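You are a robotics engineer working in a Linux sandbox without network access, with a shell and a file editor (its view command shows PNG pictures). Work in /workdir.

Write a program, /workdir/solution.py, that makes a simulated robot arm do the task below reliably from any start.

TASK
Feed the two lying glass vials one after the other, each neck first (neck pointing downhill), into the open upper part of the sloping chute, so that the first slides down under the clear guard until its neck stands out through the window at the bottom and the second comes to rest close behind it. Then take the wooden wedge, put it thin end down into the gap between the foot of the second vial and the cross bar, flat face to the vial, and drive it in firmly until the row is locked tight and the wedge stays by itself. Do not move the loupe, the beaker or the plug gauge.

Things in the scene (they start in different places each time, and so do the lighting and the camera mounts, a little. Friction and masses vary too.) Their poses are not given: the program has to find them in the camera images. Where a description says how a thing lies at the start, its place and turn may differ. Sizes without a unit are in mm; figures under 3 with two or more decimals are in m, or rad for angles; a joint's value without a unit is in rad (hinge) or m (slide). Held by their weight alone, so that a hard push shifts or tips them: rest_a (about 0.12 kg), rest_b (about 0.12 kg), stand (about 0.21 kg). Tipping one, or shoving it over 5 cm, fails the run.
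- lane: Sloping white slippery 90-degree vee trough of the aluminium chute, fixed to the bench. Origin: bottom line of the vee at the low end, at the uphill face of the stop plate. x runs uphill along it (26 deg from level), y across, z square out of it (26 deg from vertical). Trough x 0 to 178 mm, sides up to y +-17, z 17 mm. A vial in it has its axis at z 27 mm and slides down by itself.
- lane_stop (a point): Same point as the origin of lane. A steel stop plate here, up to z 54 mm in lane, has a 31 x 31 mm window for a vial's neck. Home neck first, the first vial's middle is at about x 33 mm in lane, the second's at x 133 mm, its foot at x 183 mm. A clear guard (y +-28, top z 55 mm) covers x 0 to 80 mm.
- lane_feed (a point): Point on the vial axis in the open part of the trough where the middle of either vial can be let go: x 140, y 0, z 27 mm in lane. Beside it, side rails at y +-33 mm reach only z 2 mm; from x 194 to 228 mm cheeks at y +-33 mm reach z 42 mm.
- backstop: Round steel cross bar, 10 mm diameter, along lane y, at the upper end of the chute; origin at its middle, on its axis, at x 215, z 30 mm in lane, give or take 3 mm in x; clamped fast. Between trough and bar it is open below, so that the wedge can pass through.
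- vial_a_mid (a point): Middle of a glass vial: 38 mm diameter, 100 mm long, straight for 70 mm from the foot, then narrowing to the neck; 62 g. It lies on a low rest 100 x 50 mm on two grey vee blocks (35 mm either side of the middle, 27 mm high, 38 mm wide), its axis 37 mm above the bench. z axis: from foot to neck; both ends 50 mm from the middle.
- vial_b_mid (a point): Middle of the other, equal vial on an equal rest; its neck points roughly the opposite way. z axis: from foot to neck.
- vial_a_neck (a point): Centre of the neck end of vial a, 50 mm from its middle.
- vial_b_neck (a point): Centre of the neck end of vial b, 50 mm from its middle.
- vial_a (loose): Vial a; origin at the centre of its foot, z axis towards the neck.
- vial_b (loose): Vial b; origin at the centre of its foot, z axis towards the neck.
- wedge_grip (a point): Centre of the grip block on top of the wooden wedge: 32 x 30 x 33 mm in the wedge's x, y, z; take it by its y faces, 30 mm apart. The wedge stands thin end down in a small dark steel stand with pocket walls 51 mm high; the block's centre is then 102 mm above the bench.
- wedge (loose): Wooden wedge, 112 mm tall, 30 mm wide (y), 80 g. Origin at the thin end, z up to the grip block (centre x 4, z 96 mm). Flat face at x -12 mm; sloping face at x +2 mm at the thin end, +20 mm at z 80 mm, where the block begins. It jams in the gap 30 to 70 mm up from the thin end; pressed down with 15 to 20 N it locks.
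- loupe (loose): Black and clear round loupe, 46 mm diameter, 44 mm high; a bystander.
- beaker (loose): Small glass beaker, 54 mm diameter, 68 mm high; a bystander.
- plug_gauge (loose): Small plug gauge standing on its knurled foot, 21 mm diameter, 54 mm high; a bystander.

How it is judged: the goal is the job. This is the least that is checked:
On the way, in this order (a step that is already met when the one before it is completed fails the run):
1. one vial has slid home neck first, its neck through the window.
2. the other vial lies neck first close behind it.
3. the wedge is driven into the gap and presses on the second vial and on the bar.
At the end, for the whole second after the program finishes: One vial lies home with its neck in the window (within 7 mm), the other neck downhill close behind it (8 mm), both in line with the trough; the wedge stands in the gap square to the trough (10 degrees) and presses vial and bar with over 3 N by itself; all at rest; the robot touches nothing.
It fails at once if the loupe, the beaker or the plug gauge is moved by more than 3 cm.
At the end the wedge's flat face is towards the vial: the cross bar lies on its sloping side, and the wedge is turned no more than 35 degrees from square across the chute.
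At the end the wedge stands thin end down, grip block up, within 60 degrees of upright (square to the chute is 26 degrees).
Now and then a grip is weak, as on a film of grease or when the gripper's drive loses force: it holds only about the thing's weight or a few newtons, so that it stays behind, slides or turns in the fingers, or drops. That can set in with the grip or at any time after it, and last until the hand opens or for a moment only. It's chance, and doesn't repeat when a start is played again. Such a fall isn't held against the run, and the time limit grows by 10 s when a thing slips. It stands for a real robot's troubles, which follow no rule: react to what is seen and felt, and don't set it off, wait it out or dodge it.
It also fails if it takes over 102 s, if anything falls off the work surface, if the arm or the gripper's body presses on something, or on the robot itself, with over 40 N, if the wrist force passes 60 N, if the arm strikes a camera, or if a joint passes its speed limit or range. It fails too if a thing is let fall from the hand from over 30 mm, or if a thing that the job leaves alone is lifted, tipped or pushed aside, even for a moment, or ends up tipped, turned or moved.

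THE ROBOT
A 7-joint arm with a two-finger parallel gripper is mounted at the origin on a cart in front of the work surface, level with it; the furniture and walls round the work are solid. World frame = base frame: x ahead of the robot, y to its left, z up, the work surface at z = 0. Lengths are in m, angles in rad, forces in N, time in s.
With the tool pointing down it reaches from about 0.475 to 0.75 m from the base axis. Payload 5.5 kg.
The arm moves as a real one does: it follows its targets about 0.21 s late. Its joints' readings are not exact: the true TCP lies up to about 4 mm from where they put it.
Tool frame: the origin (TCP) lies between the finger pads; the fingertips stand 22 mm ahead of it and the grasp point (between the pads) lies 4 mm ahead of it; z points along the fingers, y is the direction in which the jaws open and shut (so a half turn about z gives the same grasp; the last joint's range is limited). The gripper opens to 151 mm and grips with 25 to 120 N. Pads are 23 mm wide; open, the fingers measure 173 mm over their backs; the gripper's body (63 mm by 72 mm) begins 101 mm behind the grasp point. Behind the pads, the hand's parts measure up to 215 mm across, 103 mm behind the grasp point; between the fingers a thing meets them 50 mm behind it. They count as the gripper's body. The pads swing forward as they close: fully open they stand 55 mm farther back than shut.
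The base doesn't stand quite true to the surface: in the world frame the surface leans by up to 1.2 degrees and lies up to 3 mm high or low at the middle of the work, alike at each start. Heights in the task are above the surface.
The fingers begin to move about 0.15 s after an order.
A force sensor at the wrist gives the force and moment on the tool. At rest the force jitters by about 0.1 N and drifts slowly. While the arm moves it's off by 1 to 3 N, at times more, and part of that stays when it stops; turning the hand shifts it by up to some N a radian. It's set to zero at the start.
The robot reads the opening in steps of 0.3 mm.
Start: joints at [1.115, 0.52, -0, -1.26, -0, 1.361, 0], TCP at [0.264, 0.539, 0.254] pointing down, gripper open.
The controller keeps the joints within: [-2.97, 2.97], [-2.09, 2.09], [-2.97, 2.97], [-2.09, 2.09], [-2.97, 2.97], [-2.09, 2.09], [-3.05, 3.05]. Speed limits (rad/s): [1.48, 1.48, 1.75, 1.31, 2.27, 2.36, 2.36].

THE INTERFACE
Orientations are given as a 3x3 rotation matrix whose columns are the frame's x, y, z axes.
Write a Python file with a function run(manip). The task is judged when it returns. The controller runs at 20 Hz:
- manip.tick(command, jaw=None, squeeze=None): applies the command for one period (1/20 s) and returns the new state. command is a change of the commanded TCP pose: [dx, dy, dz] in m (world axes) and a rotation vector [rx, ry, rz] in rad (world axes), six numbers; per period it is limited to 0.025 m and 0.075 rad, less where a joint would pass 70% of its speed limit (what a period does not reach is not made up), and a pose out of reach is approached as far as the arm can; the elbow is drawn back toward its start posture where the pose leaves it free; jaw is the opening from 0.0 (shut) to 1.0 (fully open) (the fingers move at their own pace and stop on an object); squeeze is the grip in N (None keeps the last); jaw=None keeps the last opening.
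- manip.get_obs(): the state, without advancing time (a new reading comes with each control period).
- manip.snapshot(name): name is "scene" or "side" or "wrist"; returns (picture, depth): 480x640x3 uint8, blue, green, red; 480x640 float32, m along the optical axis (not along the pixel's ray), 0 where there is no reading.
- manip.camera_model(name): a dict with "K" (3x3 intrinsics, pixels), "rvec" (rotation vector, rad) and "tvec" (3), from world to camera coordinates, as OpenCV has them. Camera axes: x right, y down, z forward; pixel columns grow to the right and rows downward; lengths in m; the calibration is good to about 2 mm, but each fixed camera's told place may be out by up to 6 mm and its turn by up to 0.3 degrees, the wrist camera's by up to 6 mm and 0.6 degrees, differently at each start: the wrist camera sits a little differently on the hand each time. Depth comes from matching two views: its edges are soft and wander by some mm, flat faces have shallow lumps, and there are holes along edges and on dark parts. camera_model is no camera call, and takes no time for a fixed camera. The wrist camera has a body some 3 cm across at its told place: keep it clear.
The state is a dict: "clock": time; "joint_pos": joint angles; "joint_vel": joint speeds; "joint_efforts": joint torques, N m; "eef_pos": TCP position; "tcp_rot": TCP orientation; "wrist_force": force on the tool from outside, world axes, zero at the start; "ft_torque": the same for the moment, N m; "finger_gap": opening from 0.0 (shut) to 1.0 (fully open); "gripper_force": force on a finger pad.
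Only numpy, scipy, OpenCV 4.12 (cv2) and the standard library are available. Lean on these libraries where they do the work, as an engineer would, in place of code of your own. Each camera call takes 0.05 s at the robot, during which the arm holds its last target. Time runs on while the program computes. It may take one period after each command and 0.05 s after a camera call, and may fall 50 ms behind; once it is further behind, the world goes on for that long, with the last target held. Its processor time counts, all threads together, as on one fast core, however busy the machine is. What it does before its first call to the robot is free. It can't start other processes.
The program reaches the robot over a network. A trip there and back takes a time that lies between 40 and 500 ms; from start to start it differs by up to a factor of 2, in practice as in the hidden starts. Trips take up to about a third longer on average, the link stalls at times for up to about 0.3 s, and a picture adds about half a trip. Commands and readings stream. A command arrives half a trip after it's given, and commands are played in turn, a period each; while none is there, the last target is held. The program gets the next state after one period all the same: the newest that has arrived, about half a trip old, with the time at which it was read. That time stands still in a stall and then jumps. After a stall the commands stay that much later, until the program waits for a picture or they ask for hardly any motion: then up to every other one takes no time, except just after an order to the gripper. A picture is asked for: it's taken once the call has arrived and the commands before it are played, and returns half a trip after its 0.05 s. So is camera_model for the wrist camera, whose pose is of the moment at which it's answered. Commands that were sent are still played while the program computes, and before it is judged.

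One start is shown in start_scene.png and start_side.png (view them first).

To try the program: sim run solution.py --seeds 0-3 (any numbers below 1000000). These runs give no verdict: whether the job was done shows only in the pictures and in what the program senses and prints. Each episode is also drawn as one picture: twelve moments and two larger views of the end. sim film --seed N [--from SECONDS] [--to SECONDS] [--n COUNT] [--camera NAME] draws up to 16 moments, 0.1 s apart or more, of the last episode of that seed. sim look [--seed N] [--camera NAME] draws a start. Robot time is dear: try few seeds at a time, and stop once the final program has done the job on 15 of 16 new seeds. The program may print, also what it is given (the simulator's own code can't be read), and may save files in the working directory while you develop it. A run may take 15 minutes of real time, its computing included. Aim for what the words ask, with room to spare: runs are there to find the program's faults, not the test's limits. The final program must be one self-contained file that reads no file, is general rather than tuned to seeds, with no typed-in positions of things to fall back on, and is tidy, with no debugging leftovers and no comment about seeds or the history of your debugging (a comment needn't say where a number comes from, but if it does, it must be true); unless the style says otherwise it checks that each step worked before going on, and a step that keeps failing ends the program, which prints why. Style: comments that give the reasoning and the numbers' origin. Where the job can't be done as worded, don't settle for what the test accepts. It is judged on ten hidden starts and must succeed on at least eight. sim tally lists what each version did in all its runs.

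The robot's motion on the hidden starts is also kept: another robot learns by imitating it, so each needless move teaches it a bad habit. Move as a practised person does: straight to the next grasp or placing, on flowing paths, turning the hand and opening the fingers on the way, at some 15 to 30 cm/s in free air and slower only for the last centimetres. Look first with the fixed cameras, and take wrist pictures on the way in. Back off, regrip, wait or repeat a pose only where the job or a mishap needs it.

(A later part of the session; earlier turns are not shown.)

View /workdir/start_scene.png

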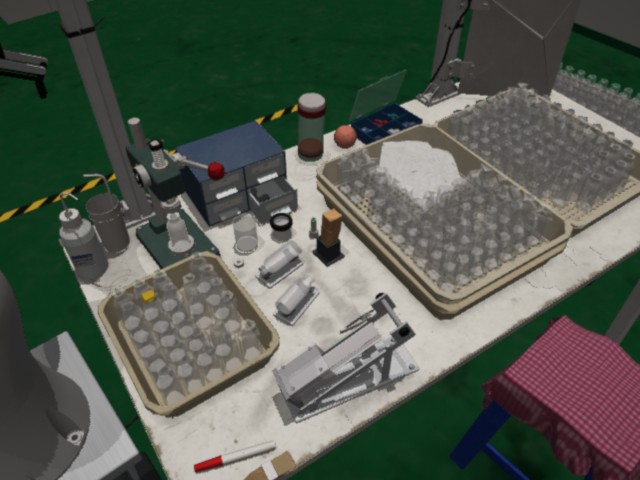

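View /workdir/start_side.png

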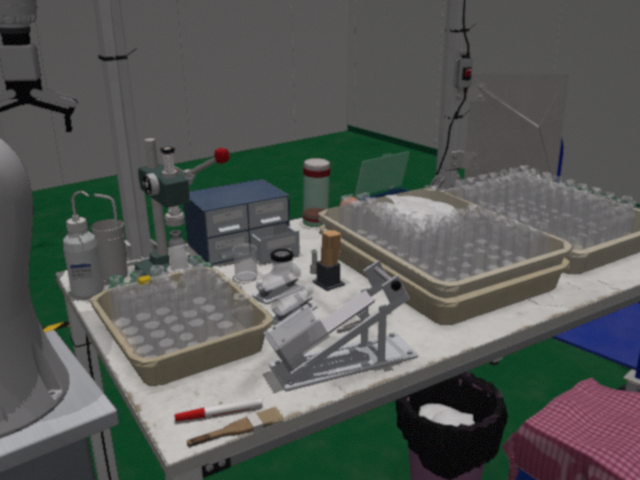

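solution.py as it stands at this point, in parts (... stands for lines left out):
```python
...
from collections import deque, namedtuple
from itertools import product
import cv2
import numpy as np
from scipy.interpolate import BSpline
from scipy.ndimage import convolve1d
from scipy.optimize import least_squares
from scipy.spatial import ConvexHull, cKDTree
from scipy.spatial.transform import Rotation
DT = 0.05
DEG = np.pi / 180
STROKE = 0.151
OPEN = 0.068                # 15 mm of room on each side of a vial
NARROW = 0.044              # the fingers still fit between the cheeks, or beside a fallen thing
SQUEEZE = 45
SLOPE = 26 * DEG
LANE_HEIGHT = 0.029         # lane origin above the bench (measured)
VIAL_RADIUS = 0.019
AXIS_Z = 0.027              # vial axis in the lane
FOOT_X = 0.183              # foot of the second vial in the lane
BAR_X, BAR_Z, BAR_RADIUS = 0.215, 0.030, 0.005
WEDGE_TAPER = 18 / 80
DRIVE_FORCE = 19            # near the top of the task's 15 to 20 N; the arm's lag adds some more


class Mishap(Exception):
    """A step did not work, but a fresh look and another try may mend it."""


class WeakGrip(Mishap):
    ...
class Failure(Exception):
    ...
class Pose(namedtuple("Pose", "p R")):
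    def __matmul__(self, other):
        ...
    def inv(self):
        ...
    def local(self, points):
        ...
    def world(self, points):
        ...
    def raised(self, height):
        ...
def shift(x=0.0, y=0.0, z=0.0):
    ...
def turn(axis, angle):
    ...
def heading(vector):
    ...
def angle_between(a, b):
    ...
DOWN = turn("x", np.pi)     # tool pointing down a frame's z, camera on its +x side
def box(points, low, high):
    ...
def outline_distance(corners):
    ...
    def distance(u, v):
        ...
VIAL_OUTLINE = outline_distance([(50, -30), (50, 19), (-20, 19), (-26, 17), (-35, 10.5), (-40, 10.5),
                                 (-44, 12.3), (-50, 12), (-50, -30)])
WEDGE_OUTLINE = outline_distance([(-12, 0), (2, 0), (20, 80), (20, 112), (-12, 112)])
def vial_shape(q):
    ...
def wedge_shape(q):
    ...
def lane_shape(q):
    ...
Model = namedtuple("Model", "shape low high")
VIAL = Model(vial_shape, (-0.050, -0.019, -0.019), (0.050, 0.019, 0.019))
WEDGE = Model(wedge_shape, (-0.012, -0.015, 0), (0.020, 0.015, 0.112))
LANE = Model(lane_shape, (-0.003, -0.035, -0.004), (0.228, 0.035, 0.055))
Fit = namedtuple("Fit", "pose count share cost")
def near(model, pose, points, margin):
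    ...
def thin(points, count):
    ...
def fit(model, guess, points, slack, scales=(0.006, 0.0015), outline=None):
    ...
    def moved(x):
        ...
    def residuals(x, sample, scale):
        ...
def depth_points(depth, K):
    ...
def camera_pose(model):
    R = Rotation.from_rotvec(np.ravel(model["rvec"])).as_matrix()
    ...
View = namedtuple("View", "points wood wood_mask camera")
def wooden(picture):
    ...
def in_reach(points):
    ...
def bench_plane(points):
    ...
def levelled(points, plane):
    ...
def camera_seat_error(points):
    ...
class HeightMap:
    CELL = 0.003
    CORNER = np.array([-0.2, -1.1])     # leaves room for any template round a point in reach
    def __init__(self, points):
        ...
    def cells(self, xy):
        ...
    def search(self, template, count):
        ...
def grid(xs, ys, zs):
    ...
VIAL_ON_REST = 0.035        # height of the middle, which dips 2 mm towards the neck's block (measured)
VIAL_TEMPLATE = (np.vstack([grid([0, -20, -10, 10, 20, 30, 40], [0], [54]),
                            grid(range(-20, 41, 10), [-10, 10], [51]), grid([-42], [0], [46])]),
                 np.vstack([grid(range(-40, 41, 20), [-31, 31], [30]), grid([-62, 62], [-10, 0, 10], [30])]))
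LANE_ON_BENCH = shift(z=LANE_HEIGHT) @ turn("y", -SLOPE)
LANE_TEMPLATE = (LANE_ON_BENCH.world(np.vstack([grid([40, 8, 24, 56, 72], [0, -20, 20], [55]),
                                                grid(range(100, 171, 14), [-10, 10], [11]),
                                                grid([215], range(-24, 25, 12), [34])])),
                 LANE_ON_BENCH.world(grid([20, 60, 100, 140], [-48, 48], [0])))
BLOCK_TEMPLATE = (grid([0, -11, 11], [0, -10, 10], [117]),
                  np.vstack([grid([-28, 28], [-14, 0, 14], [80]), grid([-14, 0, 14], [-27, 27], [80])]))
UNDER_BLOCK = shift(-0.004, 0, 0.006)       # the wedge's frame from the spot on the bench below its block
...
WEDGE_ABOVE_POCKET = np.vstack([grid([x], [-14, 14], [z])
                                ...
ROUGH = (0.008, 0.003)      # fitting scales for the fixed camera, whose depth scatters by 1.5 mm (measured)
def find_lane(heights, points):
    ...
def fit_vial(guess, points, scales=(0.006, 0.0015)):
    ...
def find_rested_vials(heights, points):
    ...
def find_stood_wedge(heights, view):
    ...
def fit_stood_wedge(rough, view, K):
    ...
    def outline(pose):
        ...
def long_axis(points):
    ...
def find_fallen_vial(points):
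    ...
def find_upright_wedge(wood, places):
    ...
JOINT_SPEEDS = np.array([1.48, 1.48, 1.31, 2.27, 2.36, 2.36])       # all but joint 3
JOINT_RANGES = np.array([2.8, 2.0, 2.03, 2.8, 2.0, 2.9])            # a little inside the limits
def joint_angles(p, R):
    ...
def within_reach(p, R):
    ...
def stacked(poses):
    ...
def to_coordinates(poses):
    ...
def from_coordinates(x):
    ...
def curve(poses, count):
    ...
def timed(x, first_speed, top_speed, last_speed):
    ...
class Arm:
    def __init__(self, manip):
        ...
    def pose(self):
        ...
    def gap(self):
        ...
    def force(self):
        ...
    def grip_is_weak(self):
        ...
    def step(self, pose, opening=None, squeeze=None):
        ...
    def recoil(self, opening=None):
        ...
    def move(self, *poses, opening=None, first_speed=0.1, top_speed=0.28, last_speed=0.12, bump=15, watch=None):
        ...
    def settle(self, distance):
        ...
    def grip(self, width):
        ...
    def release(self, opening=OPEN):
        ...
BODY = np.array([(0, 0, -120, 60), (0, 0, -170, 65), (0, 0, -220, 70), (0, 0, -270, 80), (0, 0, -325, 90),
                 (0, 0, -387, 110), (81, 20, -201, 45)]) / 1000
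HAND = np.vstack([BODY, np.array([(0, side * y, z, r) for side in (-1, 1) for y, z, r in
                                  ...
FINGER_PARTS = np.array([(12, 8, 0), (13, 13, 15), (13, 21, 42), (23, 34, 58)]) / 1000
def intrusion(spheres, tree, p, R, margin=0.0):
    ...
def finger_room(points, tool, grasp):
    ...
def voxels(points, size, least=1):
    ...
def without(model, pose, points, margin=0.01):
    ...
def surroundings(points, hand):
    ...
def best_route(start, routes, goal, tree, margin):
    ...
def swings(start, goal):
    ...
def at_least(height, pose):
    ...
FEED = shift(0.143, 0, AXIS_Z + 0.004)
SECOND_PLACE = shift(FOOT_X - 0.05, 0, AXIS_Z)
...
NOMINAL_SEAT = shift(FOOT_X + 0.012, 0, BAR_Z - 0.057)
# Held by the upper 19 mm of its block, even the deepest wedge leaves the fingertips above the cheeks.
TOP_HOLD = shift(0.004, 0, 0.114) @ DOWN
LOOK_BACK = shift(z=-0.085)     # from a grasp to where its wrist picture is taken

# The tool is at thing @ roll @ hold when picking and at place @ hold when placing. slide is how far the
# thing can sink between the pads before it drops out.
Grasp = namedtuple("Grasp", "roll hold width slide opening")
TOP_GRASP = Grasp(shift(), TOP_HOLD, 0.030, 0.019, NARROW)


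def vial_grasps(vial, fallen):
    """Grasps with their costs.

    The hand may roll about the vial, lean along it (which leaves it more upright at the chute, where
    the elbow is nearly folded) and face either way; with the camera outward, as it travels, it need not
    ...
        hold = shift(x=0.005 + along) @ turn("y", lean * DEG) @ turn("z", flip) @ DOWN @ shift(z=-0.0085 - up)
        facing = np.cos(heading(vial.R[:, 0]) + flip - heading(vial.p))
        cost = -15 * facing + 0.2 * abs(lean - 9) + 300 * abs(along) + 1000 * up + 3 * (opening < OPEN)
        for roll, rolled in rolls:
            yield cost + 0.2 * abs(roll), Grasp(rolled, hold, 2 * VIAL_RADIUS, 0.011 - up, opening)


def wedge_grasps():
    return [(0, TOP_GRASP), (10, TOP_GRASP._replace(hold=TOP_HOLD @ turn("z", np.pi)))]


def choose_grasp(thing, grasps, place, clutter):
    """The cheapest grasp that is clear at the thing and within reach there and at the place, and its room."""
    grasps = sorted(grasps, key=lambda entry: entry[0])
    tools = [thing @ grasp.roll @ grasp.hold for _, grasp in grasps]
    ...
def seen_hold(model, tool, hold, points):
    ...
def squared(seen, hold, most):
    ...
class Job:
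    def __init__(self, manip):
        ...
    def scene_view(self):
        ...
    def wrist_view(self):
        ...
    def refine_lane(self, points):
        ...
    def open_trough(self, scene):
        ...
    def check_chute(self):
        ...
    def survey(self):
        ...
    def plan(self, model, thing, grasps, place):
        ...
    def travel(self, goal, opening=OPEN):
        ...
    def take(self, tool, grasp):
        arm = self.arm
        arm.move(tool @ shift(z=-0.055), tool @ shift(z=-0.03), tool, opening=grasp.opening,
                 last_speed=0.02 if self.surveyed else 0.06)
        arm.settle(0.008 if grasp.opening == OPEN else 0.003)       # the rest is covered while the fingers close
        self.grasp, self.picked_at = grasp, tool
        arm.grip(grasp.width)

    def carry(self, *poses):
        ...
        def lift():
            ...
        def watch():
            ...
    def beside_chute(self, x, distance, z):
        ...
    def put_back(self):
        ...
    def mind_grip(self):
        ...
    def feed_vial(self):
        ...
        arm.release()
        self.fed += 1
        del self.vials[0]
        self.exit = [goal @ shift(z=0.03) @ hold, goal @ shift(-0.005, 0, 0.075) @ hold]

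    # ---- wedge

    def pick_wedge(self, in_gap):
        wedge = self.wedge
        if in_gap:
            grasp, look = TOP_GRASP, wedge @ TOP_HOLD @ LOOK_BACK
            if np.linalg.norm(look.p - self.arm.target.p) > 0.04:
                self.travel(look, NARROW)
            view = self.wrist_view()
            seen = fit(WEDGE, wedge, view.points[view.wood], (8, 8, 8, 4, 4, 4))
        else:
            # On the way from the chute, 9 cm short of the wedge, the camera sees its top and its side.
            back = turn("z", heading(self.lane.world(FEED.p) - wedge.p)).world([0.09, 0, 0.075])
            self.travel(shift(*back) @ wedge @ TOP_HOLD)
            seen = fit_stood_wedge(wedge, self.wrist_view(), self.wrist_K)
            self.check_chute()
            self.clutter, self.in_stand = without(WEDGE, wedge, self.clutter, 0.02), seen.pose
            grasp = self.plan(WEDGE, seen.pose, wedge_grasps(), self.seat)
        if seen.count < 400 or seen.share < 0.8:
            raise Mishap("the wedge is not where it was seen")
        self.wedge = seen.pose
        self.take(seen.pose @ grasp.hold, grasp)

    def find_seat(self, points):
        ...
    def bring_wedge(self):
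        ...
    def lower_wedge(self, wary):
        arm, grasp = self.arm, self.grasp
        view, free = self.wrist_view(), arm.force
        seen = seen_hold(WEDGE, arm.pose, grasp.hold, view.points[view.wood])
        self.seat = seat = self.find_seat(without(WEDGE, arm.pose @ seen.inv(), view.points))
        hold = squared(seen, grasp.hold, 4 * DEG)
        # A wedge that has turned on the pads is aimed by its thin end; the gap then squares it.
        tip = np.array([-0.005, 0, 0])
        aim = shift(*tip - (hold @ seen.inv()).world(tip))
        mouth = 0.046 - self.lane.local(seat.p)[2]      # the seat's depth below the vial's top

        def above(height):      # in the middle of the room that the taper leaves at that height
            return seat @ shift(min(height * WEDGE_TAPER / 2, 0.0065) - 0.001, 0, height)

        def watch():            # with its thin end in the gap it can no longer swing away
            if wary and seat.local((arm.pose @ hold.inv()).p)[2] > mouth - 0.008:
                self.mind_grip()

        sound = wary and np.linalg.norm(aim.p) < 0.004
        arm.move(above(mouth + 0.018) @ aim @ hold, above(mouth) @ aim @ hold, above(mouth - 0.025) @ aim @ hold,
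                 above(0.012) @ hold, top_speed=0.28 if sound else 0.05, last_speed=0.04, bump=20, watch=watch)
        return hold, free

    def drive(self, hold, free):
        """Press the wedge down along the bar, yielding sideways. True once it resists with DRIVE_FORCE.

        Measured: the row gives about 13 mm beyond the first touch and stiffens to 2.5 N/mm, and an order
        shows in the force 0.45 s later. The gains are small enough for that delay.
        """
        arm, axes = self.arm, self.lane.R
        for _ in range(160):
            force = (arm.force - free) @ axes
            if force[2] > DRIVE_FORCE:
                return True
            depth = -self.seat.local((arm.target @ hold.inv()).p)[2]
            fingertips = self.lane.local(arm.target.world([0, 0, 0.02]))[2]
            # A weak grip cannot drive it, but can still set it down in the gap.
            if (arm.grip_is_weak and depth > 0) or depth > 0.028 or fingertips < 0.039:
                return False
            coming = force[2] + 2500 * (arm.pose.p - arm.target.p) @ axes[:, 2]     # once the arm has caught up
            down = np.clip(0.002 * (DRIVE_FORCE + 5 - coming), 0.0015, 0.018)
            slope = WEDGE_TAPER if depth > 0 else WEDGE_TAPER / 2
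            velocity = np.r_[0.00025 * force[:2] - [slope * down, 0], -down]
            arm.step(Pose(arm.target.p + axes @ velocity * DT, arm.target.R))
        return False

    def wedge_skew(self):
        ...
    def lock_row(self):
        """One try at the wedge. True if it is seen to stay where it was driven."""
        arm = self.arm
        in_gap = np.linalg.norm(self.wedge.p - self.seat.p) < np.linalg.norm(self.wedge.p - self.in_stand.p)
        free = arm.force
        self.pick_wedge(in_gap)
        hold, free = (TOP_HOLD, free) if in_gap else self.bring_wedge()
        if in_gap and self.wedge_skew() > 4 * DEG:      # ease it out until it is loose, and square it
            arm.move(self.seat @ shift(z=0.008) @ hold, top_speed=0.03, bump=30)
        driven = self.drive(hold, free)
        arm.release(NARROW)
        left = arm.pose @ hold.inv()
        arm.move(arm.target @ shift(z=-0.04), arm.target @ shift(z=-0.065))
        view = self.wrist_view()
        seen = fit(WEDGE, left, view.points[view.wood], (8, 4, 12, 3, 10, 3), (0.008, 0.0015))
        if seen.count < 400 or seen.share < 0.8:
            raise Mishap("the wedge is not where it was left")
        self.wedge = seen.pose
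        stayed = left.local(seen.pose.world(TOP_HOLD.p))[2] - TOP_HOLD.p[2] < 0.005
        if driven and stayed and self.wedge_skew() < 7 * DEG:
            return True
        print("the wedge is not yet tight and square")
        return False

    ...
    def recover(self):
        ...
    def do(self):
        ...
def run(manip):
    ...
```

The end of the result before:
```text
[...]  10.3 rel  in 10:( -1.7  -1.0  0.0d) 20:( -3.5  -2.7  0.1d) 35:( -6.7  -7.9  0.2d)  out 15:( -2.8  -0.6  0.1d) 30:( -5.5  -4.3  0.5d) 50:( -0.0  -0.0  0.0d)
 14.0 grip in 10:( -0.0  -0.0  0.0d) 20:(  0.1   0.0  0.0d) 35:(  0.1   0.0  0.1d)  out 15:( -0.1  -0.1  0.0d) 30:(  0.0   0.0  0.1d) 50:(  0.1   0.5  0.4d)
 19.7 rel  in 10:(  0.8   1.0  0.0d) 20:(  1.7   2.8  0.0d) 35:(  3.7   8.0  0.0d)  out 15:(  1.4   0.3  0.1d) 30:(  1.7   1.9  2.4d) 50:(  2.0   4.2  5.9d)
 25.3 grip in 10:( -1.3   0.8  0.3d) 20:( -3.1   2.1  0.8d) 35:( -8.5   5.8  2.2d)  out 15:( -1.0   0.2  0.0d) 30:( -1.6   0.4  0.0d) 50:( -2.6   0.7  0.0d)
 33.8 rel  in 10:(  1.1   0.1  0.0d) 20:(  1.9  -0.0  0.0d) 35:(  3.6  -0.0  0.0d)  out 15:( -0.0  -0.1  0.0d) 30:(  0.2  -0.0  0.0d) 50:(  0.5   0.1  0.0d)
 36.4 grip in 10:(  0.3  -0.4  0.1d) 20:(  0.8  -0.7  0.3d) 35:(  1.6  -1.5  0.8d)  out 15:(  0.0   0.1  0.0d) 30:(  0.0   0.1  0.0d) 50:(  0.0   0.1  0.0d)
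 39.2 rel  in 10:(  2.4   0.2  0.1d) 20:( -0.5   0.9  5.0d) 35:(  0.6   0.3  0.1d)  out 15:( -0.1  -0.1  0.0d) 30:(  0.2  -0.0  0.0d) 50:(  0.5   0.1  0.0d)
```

```bash
cd /workdir && python3 - <<'E'
s=open('solution.py').read()
def rep(a,b):
    global s
    assert s.count(a)==1,a
    s=s.replace(a,b)
rep("""WEDGE_TAPER = 18 / 80
""","""CHEEK_Z = 0.042
WEDGE_TAPER = 18 / 80
""")
rep("""TOP_GRASP = Grasp(shift(), TOP_HOLD, 0.030, 0.019, NARROW)
""","")
rep("""def wedge_grasps():
    return [(0, TOP_GRASP), (10, TOP_GRASP._replace(hold=TOP_HOLD @ turn("z", np.pi)))]
""","""def wedge_grasp(hold, opening):
    return Grasp(shift(), hold, 0.030, 0.019, opening)


def wedge_grasps():
    return [(0, wedge_grasp(TOP_HOLD, OPEN)), (10, wedge_grasp(TOP_HOLD @ turn("z", np.pi), OPEN))]
""")
rep("""        arm.move(tool @ shift(z=-0.055), tool @ shift(z=-0.03), tool, opening=grasp.opening,
                 last_speed=0.02 if self.surveyed else 0.06)
        arm.settle(0.008 if grasp.opening == OPEN else 0.003)       # the rest is covered while the fingers close
""","""        cramped = self.surveyed or grasp.opening < OPEN
        arm.move(tool @ shift(z=-0.055), tool @ shift(z=-0.03), tool, opening=grasp.opening,
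                 last_speed=0.02 if cramped else 0.06)
        arm.settle(0.003 if cramped else 0.008)     # the rest is covered while the fingers close
""")
rep("""    def pick_wedge(self, in_gap):
        wedge = self.wedge
        if in_gap:
            grasp, look = TOP_GRASP, wedge @ TOP_HOLD @ LOOK_BACK
""","""    def over_cheeks(self, tool):
        \"\"\"Height of the fingertips above the cheeks when they hold the wedge.\"\"\"
        return self.lane.local(tool.world([0, 0, 0.02]))[2] - CHEEK_Z

    def pick_wedge(self, in_gap):
        wedge = self.wedge
        if in_gap:
            look = wedge @ TOP_HOLD @ LOOK_BACK
""")
rep("""            seen = fit(WEDGE, wedge, view.points[view.wood], (8, 8, 8, 4, 4, 4))
""","""            seen = fit(WEDGE, wedge, view.points[view.wood], (8, 8, 8, 4, 4, 4))
            higher = max(0.0, 0.007 - self.over_cheeks(seen.pose @ TOP_HOLD))       # open fingers could land on them
            grasp = wedge_grasp(TOP_HOLD @ shift(z=-higher), NARROW)
""")
rep("""        sound = wary and np.linalg.norm(aim.p) < 0.004
        arm.move(above(mouth + 0.018) @ aim @ hold, above(mouth) @ aim @ hold, above(mouth - 0.025) @ aim @ hold,
                 above(0.012) @ hold, top_speed=0.28 if sound else 0.05, last_speed=0.04, bump=20, watch=watch)
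""","""        # The arm's lag cuts corners, and the thin end has some 5 mm each way: line it up first, then go in.
        speed = 0.2 if wary and np.linalg.norm(aim.p) < 0.004 else 0.05
        arm.move(above(mouth + 0.02) @ aim @ hold, above(mouth + 0.014) @ aim @ hold, top_speed=speed, watch=watch)
        arm.move(above(mouth - 0.005) @ aim @ hold, above(mouth - 0.025) @ aim @ hold, above(0.012) @ hold,
                 first_speed=0.03, top_speed=speed, last_speed=0.04, bump=20, watch=watch)
""")
rep("""yielding sideways. True once it resists with DRIVE_FORCE.""","""yielding sideways, up to DRIVE_FORCE. Returns the force reached.""")
rep("""        arm, axes = self.arm, self.lane.R
        for _ in range(160):
            force = (arm.force - free) @ axes
            if force[2] > DRIVE_FORCE:
                return True
            depth = -self.seat.local((arm.target @ hold.inv()).p)[2]
            fingertips = self.lane.local(arm.target.world([0, 0, 0.02]))[2]
            # A weak grip cannot drive it, but can still set it down in the gap.
            if (arm.grip_is_weak and depth > 0) or depth > 0.028 or fingertips < 0.039:
                return False
            coming = force[2] + 2500 * (arm.pose.p - arm.target.p) @ axes[:, 2]     # once the arm has caught up
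""","""        arm, axes, reached = self.arm, self.lane.R, 0.0
        for _ in range(160):
            force = (arm.force - free) @ axes
            reached = max(reached, force[2])
            depth = -self.seat.local((arm.target @ hold.inv()).p)[2]
            lead = (arm.pose.p - arm.target.p) @ axes[:, 2]
            at_end = depth > 0.028 or self.over_cheeks(arm.target) < 0
            # A weak grip cannot drive it, but can still set it down in the gap.
            if reached > DRIVE_FORCE or (at_end and lead < 0.002) or (arm.grip_is_weak and depth > 0):
                break
            coming = force[2] + 2500 * lead     # once the arm has caught up
""")
rep("""            down = np.clip(0.002 * (DRIVE_FORCE + 5 - coming), 0.0015, 0.018)
""","""            down = 0.0 if at_end else np.clip(0.002 * (DRIVE_FORCE + 5 - coming), 0.0015, 0.018)
""")
rep("""            arm.step(Pose(arm.target.p + axes @ velocity * DT, arm.target.R))
        return False
""","""            arm.step(Pose(arm.target.p + axes @ velocity * DT, arm.target.R))
        return reached
""")
rep("""        hold, free = (TOP_HOLD, free) if in_gap""","""        hold, free = (self.grasp.hold, free) if in_gap""")
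rep("""        driven = self.drive(hold, free)
""","""        force = self.drive(hold, free)
""")
rep("""        if driven and stayed and self.wedge_skew() < 7 * DEG:
            return True
        print("the wedge is not yet tight and square")
""","""        # In the widest gaps the bar reaches the end of the taper, 80 mm up, and no push makes the row tighter.
        depth = BAR_Z - self.lane.local(seen.pose.p)[2]
        tight = force > DRIVE_FORCE or (depth > 0.076 and force > DRIVE_FORCE / 2)
        print(f"wedge {1000 * depth:.0f} mm past the bar with {force:.0f} N, {self.wedge_skew() / DEG:.0f} degrees askew")
        if tight and stayed and self.wedge_skew() < 7 * DEG:
            return True
        print("it is not yet tight and square")
""")
open('solution.py','w').write(s)
E
awk 'length>120' solution.py; grep -n TOP_GRASP solution.py
cat > lagm.py <<'E'
from solution import *
np.set_printoptions(suppress=True,precision=1)
lane=shift(.45,-.26,0)@turn('z',-.17)@LANE_ON_BENCH;seat=lane@shift(.1955,0,-.038);h=TOP_HOLD;mouth=.084
ab=lambda H:seat@shift(min(H*WEDGE_TAPER/2,.0065)-.001,0,H)@h
look=lane@shift(.18,.045,.065)@h
def run(parts):
    P=[];cur=look
    for poses,a in parts:
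        p,R=from_coordinates(timed(curve([cur]+poses,150),*a));P+=[seat.local((Pose(*x)@h.inv()).p) for x in zip(p,R)];cur=poses[-1]
    P=np.array(P);print('ticks',len(P))
    for tau in (.125,.2):
        a=b=P[0].copy();A=[]
        for x in np.repeat(np.vstack([P]+[P[-1]]*10),10,0): a=a+(x-a)*.005/.04;b=b+(a-b)*.005/tau;A.append(b)
        A=np.array(A);k=np.argmax(A[:,2]<mouth);print(tau,A[k]*1e3,'speed',(A[k-1,2]-A[k,2])/.005)
run([([ab(mouth+.018),ab(mouth),ab(mouth-.025),ab(.012)],(.1,.28,.04))])
run([([ab(mouth+.02),ab(mouth+.014)],(.1,.2,.12)),([ab(mouth-.005),ab(mouth-.025),ab(.012)],(.03,.2,.04))])
E
python3 lagm.py
```

```text
        print(f"wedge {1000 * depth:.0f} mm past the bar with {force:.0f} N, {self.wedge_skew() / DEG:.0f} degrees askew")
ticks 22
0.125 [ 0.2 10.7 83.6] speed 0.1645910434340203
0.2 [-1.6 14.4 83.9] speed 0.135693826900965
ticks 35
0.125 [ 5.4  0.1 83.5] speed 0.10242265579738785
0.2 [ 5.   0.8 84. ] speed 0.09626323586364727
```

```bash
cd /workdir && python3 - <<'E'
s=open('solution.py').read()
def rep(a,b):
    global s
    assert s.count(a)==1,a
    s=s.replace(a,b)
rep("""        print(f"wedge {1000 * depth:.0f} mm past the bar with {force:.0f} N, {self.wedge_skew() / DEG:.0f} degrees askew")
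        if tight and stayed and self.wedge_skew() < 7 * DEG:
""","""        skew = self.wedge_skew()
        print(f"the wedge is {1000 * depth:.0f} mm past the bar after {force:.0f} N, {skew / DEG:.0f} degrees askew")
        if tight and stayed and skew < 7 * DEG:
""")
open('solution.py','w').write(s)
E
python3 mkdev.py sk.py && sim run dev.py --seeds 100,106 2>&1 | grep -v 'grasp roll\|seat err\|open_trough\|gap \|feed_vial'
```

```text
seed 100: ran (33.33 s, 0.66 s of it while the program computed)
  peaks (forces smoothed over 0.04 s; joint_speed as a share of its limit): {'wrist_N': 22.19, 'joint_speed': 0.62}
  printed:
    tag -0.51639
    5.45 grip
    10.88 release
        free
    15.78 grip
    19.76 release
    20.11 pick_wedge
        second vial
    23.46 grip
    24.07 bring_wedge
       26.52 fit wedge 1798 1.0 [ 575.1 -251.2  166.1] d [ 0.6 -0.1  0.3] [-0.1 -0.3  0. ] yaw -16 c 29
    28.58 drive
       30.38 driven 20.029755353347216 [-3.   1.2 20. ] depth [-2.7  0.4 -8.4] seat [195.5  -2.  -39. ]
       tips [196.2  -1.5  43.9] actual [196.8  -1.7  46.2] hold [ 4.100e+00 -1.000e-01  1.136e+02]
    30.38 release
       31.68 fit wedge 1245 1.0 [ 622.3 -314.8   72. ] d [ 2.8 -0.4  1.8] [-1.  -1.5  0.8] yaw -16 c 30
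       skew [-1.  -1.5  0.8] in lane [195.2  -2.  -47.6]
    the wedge is 78 mm past the bar after 20 N, 2 degrees askew
    done: the row is locked
seed 106: ran (36.5 s, 0.78 s of it while the program computed)
  peaks (forces smoothed over 0.04 s; joint_speed as a share of its limit): {'wrist_N': 19.48, 'joint_speed': 0.61}
  printed:
    tag -0.51886
    6.45 grip
    12.12 release
        free
    17.68 grip
    22.16 release
    22.50 pick_wedge
        second vial
    25.88 grip
    26.53 bring_wedge
       28.88 WEAK True 7.1 [ 535. -247.  268.]
       28.94 WEAK False 50.7 [ 531. -255.  268.]
       29.12 fit wedge 1525 1.0 [ 565.3 -278.9  159.6] d [-7.9  0.4 -2.5] [ 0.4  3.7 -0. ] yaw -9 c 31
    31.29 drive
       33.35 driven 19.18352232779058 [-4.8  1.5 19.2] depth [-3.8  0.4 -9.4] seat [195.8  -0.7 -38.3]
       tips [196.8   0.3  47. ] actual [197.7   0.   49.4] hold [  4.3   0.4 117. ]
    33.35 release
       34.80 fit wedge 1082 1.0 [ 625.1 -334.6   69.9] d [ 1.7 -0.3  2.1] [ 0.8 -0.9 -1. ] yaw -11 c 31
       skew [ 0.8 -0.9 -1. ] in lane [193.1  -0.4 -47.7]
    the wedge is 78 mm past the bar after 19 N, 2 degrees askew
    done: the row is locked
seed 100 drawn, picture: /workdir/pics/film_69_100.png
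seed 106 drawn, picture: /workdir/pics/film_69_106.png
2 run
```

```bash
cd /workdir && awk 'length>120' solution.py; md5sum solution.py; sim run solution.py --seeds 200-207 2>&1
```

```text
25fd8f29564e616e39b1fa03a482986d  solution.py
seed 200: ran (35.79 s, 0.77 s of it while the program computed)
  peaks (forces smoothed over 0.04 s; joint_speed as a share of its limit): {'wrist_N': 20.84, 'joint_speed': 0.62}
  printed:
    the wedge is 67 mm past the bar after 20 N, 1 degrees askew
    done: the row is locked
seed 201: ran (36.31 s, 1.23 s of it while the program computed)
  peaks (forces smoothed over 0.04 s; joint_speed as a share of its limit): {'wrist_N': 21.54, 'joint_speed': 0.62}
  printed:
    the wedge is 72 mm past the bar after 19 N, 2 degrees askew
    done: the row is locked
seed 202: ran (35.81 s, 1.14 s of it while the program computed)
  peaks (forces smoothed over 0.04 s; joint_speed as a share of its limit): {'wrist_N': 20.85, 'joint_speed': 0.62}
  printed:
    the wedge is 61 mm past the bar after 19 N, 1 degrees askew
    done: the row is locked
seed 203: ran (36.07 s, 1.03 s of it while the program computed)
  peaks (forces smoothed over 0.04 s; joint_speed as a share of its limit): {'wrist_N': 20.8, 'joint_speed': 0.62}
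  printed:
    the wedge is 60 mm past the bar after 19 N, 1 degrees askew
    done: the row is locked
seed 204: ran (32.68 s, 1.07 s of it while the program computed)
  peaks (forces smoothed over 0.04 s; joint_speed as a share of its limit): {'wrist_N': 20.46, 'joint_speed': 0.62}
  printed:
    the grip is weak; letting the vial go early
    the wedge is 50 mm past the bar after 19 N, 1 degrees askew
    done: the row is locked
seed 205: ran (35.33 s, 0.86 s of it while the program computed)
  peaks (forces smoothed over 0.04 s; joint_speed as a share of its limit): {'wrist_N': 21.53, 'joint_speed': 0.62}
  printed:
    the wedge is 62 mm past the bar after 20 N, 1 degrees askew
    done: the row is locked
seed 206: ran (36.83 s, 1.01 s of it while the program computed)
  peaks (forces smoothed over 0.04 s; joint_speed as a share of its limit): {'wrist_N': 22.55, 'joint_speed': 0.62}
  printed:
    the grip is weak; gripping again
    the wedge is 76 mm past the bar after 20 N, 2 degrees askew
    done: the row is locked
seed 207: ran (33.55 s, 0.92 s of it while the program computed)
  peaks (forces smoothed over 0.04 s; joint_speed as a share of its limit): {'wrist_N': 22.74, 'joint_speed': 0.62}
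  printed:
    the wedge is 74 mm past the bar after 19 N, 1 degrees askew
    done: the row is locked
seed 200 drawn, picture: /workdir/pics/film_77_200.png
seed 201 drawn, picture: /workdir/pics/film_77_201.png
seed 202 drawn, picture: /workdir/pics/film_77_202.png
seed 203 drawn, picture: /workdir/pics/film_77_203.png
seed 204 drawn, picture: /workdir/pics/film_77_204.png
seed 205 drawn, picture: /workdir/pics/film_77_205.png
seed 206 drawn, picture: /workdir/pics/film_77_206.png
seed 207 drawn, picture: /workdir/pics/film_77_207.png
8 run
```

```bash
cd /workdir && sim run solution.py --seeds 208-215 2>&1; sim tally | tail -4
```

```text
seed 208: ran (35.43 s, 0.86 s of it while the program computed)
  peaks (forces smoothed over 0.04 s; joint_speed as a share of its limit): {'wrist_N': 24.26, 'joint_speed': 0.62}
  printed:
    the wedge is 77 mm past the bar after 20 N, 2 degrees askew
    done: the row is locked
seed 209: ran (36.98 s, 1.43 s of it while the program computed)
  peaks (forces smoothed over 0.04 s; joint_speed as a share of its limit): {'wrist_N': 22.14, 'joint_speed': 0.62}
  printed:
    the wedge is 55 mm past the bar after 20 N, 1 degrees askew
    done: the row is locked
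seed 210: ran (34.69 s, 0.78 s of it while the program computed)
  peaks (forces smoothed over 0.04 s; joint_speed as a share of its limit): {'wrist_N': 21.1, 'joint_speed': 0.62}
  printed:
    the wedge is 52 mm past the bar after 19 N, 1 degrees askew
    done: the row is locked
seed 211: ran (34.76 s, 0.72 s of it while the program computed)
  peaks (forces smoothed over 0.04 s; joint_speed as a share of its limit): {'wrist_N': 20.38, 'joint_speed': 0.62}
  printed:
    the wedge is 59 mm past the bar after 20 N, 3 degrees askew
    done: the row is locked
seed 212: ran (35.85 s, 0.78 s of it while the program computed)
  peaks (forces smoothed over 0.04 s; joint_speed as a share of its limit): {'wrist_N': 21.56, 'joint_speed': 0.62}
  printed:
    the wedge is 57 mm past the bar after 19 N, 2 degrees askew
    done: the row is locked
seed 213: ran (33.51 s, 0.98 s of it while the program computed)
  peaks (forces smoothed over 0.04 s; joint_speed as a share of its limit): {'wrist_N': 20.75, 'joint_speed': 0.62}
  printed:
    the wedge is 62 mm past the bar after 19 N, 1 degrees askew
    done: the row is locked
seed 214: ran (34.49 s, 1.02 s of it while the program computed)
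  peaks (forces smoothed over 0.04 s; joint_speed as a share of its limit): {'wrist_N': 22.18, 'joint_speed': 0.62}
  printed:
    the wedge is 65 mm past the bar after 19 N, 2 degrees askew
    done: the row is locked
seed 215: ran (36.18 s, 1.11 s of it while the program computed)
  peaks (forces smoothed over 0.04 s; joint_speed as a share of its limit): {'wrist_N': 22.45, 'joint_speed': 0.62}
  printed:
    the wedge is 65 mm past the bar after 20 N, 1 degrees askew
    done: the row is locked
seed 208 drawn, picture: /workdir/pics/film_85_208.png
seed 209 drawn, picture: /workdir/pics/film_85_209.png
seed 210 drawn, picture: /workdir/pics/film_85_210.png
seed 211 drawn, picture: /workdir/pics/film_85_211.png
seed 212 drawn, picture: /workdir/pics/film_85_212.png
seed 213 drawn, picture: /workdir/pics/film_85_213.png
seed 214 drawn, picture: /workdir/pics/film_85_214.png
seed 215 drawn, picture: /workdir/pics/film_85_215.png
8 run
version 17, solution.py: 8 runs, on seeds 100-107; peak wrist force 61 N, highest fall 6 mm, largest shift of a thing to be left alone 3 mm
version 18, dev.py: 2 runs, on seeds 100,106; peak wrist force 64 N, highest fall 6 mm, largest shift of a thing to be left alone 2 mm
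version 19, dev.py: 2 runs, on seeds 100,106; peak wrist force 22 N, highest fall 6 mm, largest shift of a thing to be left alone 2 mm
version 20, solution.py as it stands: 16 runs, on seeds 200-215; peak wrist force 24 N, highest fall 6 mm, largest shift of a thing to be left alone 2 mm
```

```bash
cd /workdir && python3 - <<'E'
import cv2,glob,numpy as np
fs=sorted(glob.glob('pics/film_77_2*.png'))+sorted(glob.glob('pics/film_85_2*.png'))
t=[];u=[]
for f in fs:
    im=cv2.imread(f)
    c=cv2.resize(im[850:1060,800:1030],None,fx=1.7,fy=1.7,interpolation=cv2.INTER_CUBIC);cv2.putText(c,f[-7:-4],(5,25),0,.8,(0,255,255),2);t.append(c)
    c=im[760:1060,120:420].copy();cv2.putText(c,f[-7:-4],(5,25),0,.8,(0,0,255),2);u.append(c)
for n,t in (('e1',t),('e2',u)): cv2.imwrite(f'pics/{n}.png',np.vstack([np.hstack(t[i:i+4]) for i in range(0,16,4)]))
E
md5sum solution.py; grep -n -i 'seed\|debug\|open(\|pickle' solution.py; python3 - <<'E'
import ast,re
s=open('/workdir/solution.py').read();t=ast.parse(s)
names={n.name for n in ast.walk(t) if isinstance(n,(ast.FunctionDef,ast.ClassDef))}|{n.id for n in ast.walk(t) if isinstance(n,ast.Name)}|{a.name for n in ast.walk(t) if isinstance(n,ast.ImportFrom) for a in n.names}
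print([n for n in names if len(re.findall(r'\b'+n+r'\b',s))<2])
E
```

View /workdir/pics/e1.png

View /workdir/pics/e2.png

```text
25fd8f29564e616e39b1fa03a482986d  solution.py
403:    for seed in thin(points, 50):
404:        patch = points[tree.query_ball_point(seed, 0.045)]
['zip', 'list', '__matmul__', 'run']
```

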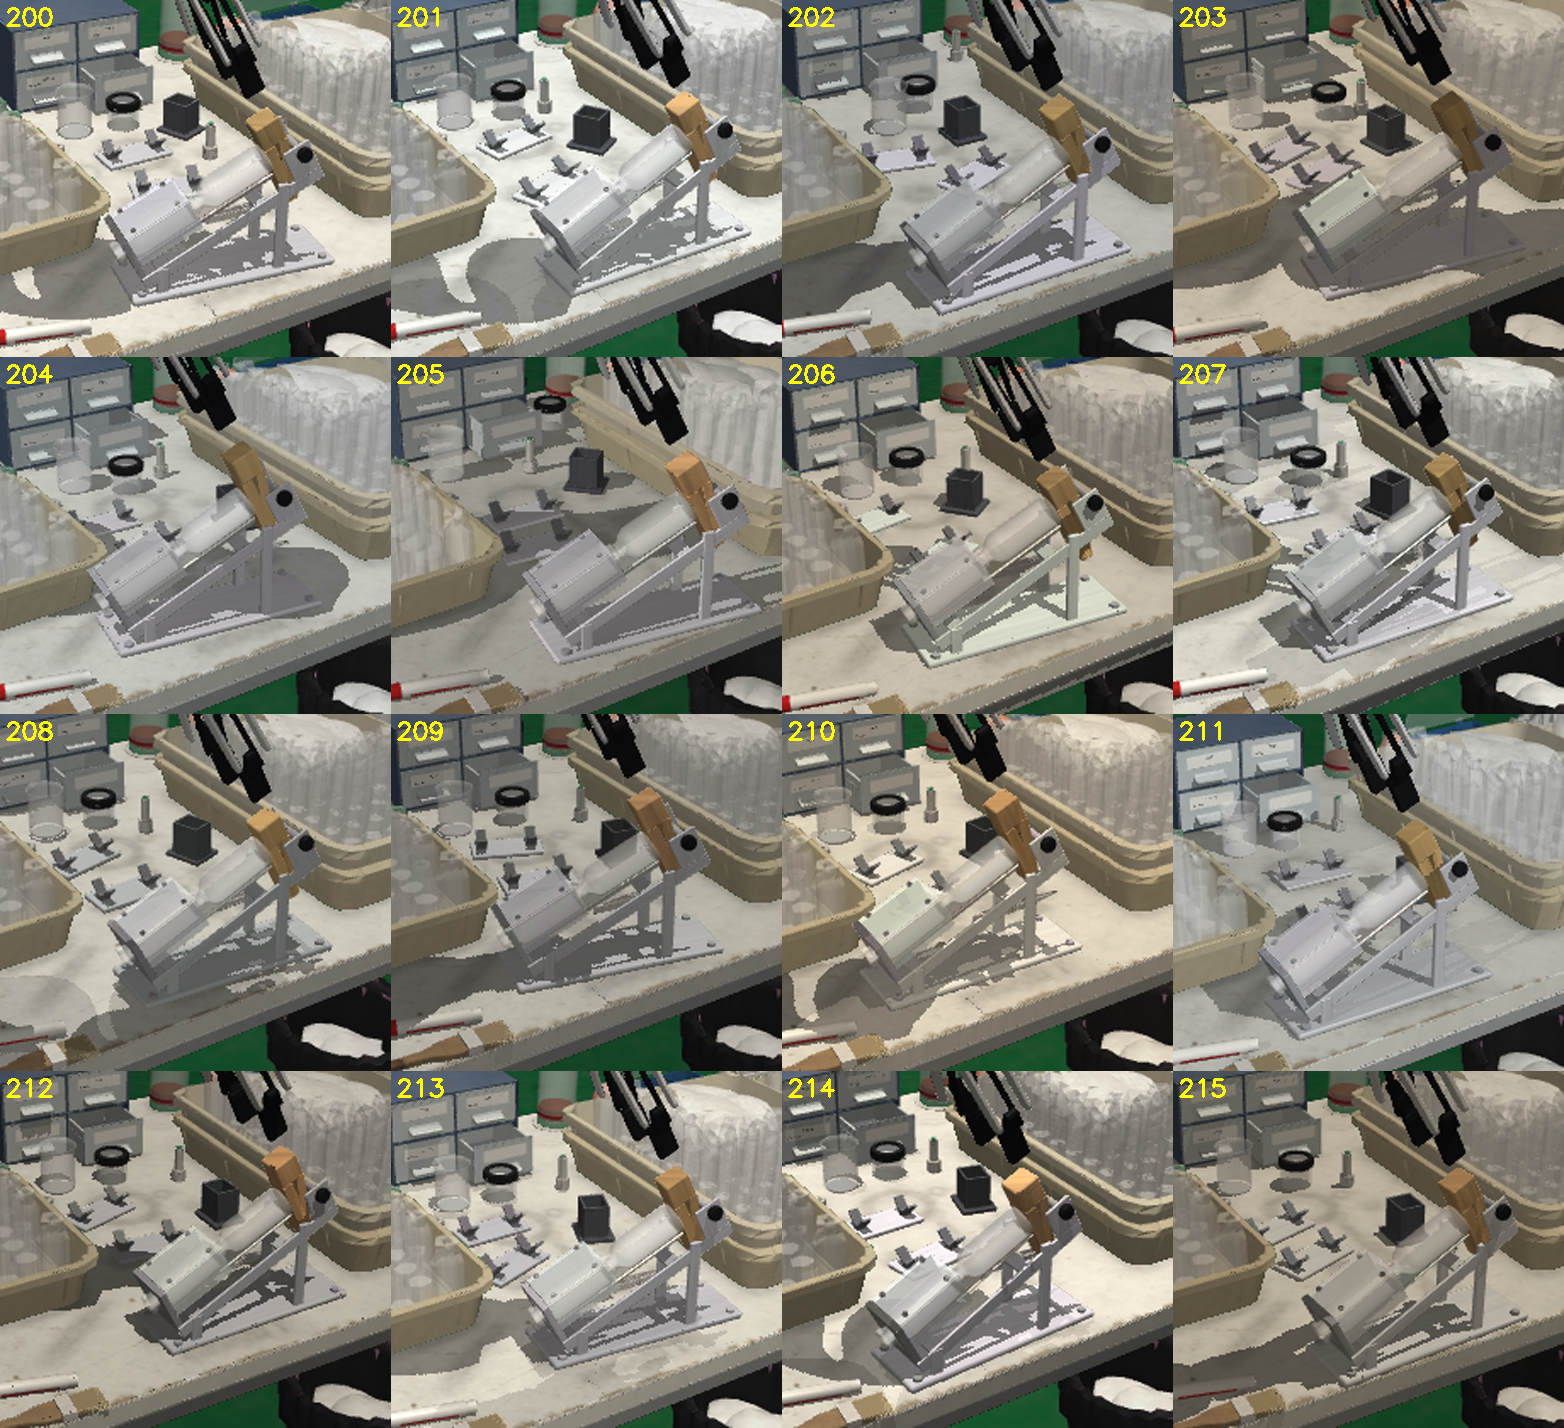

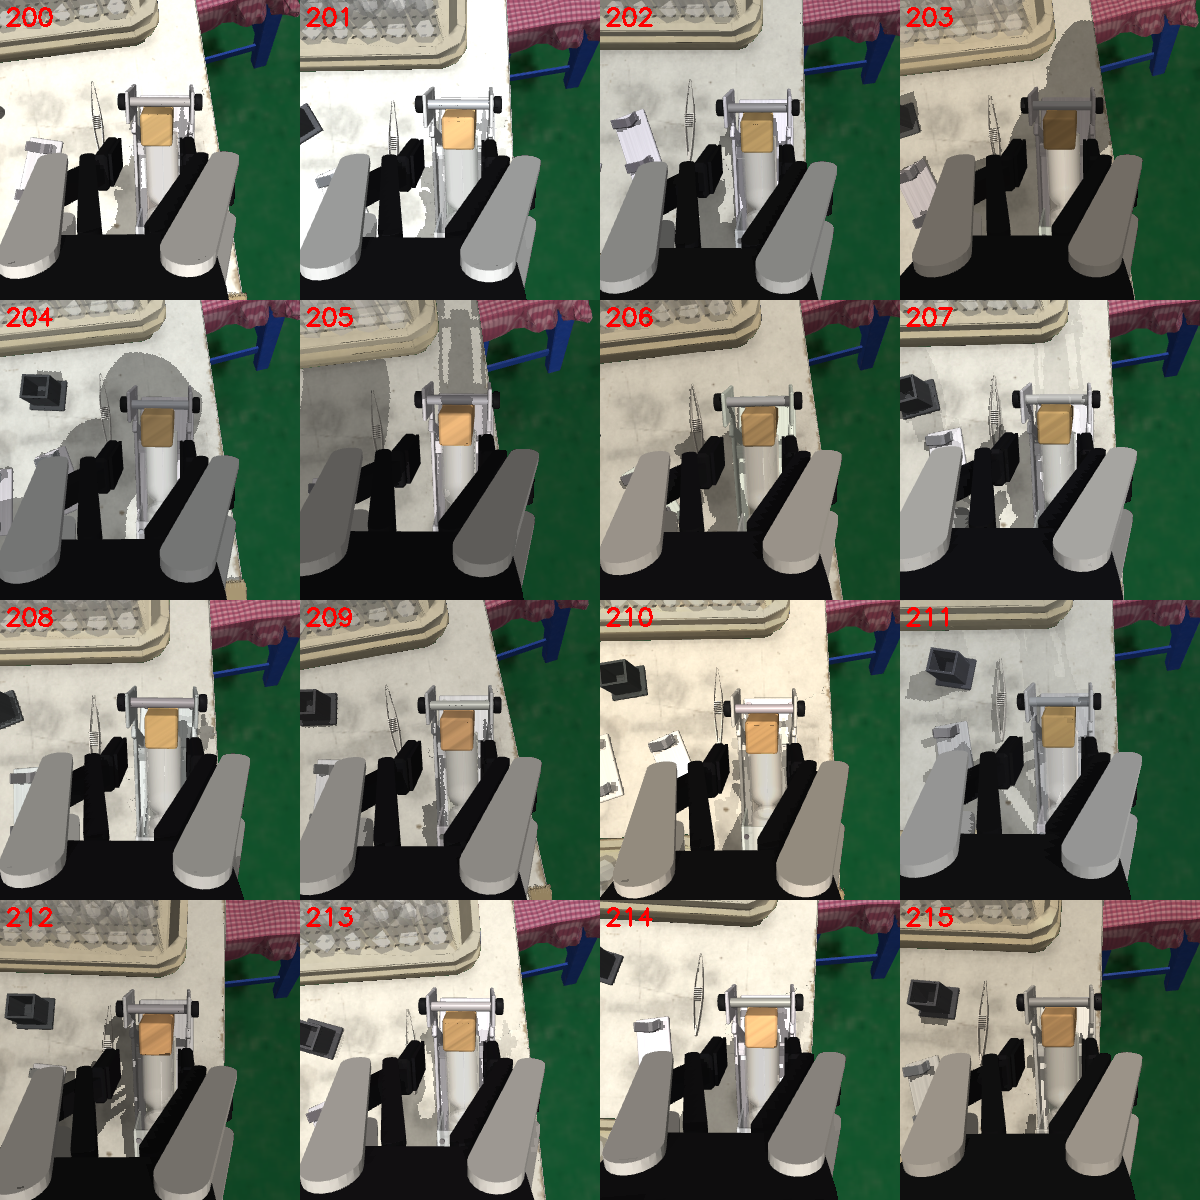

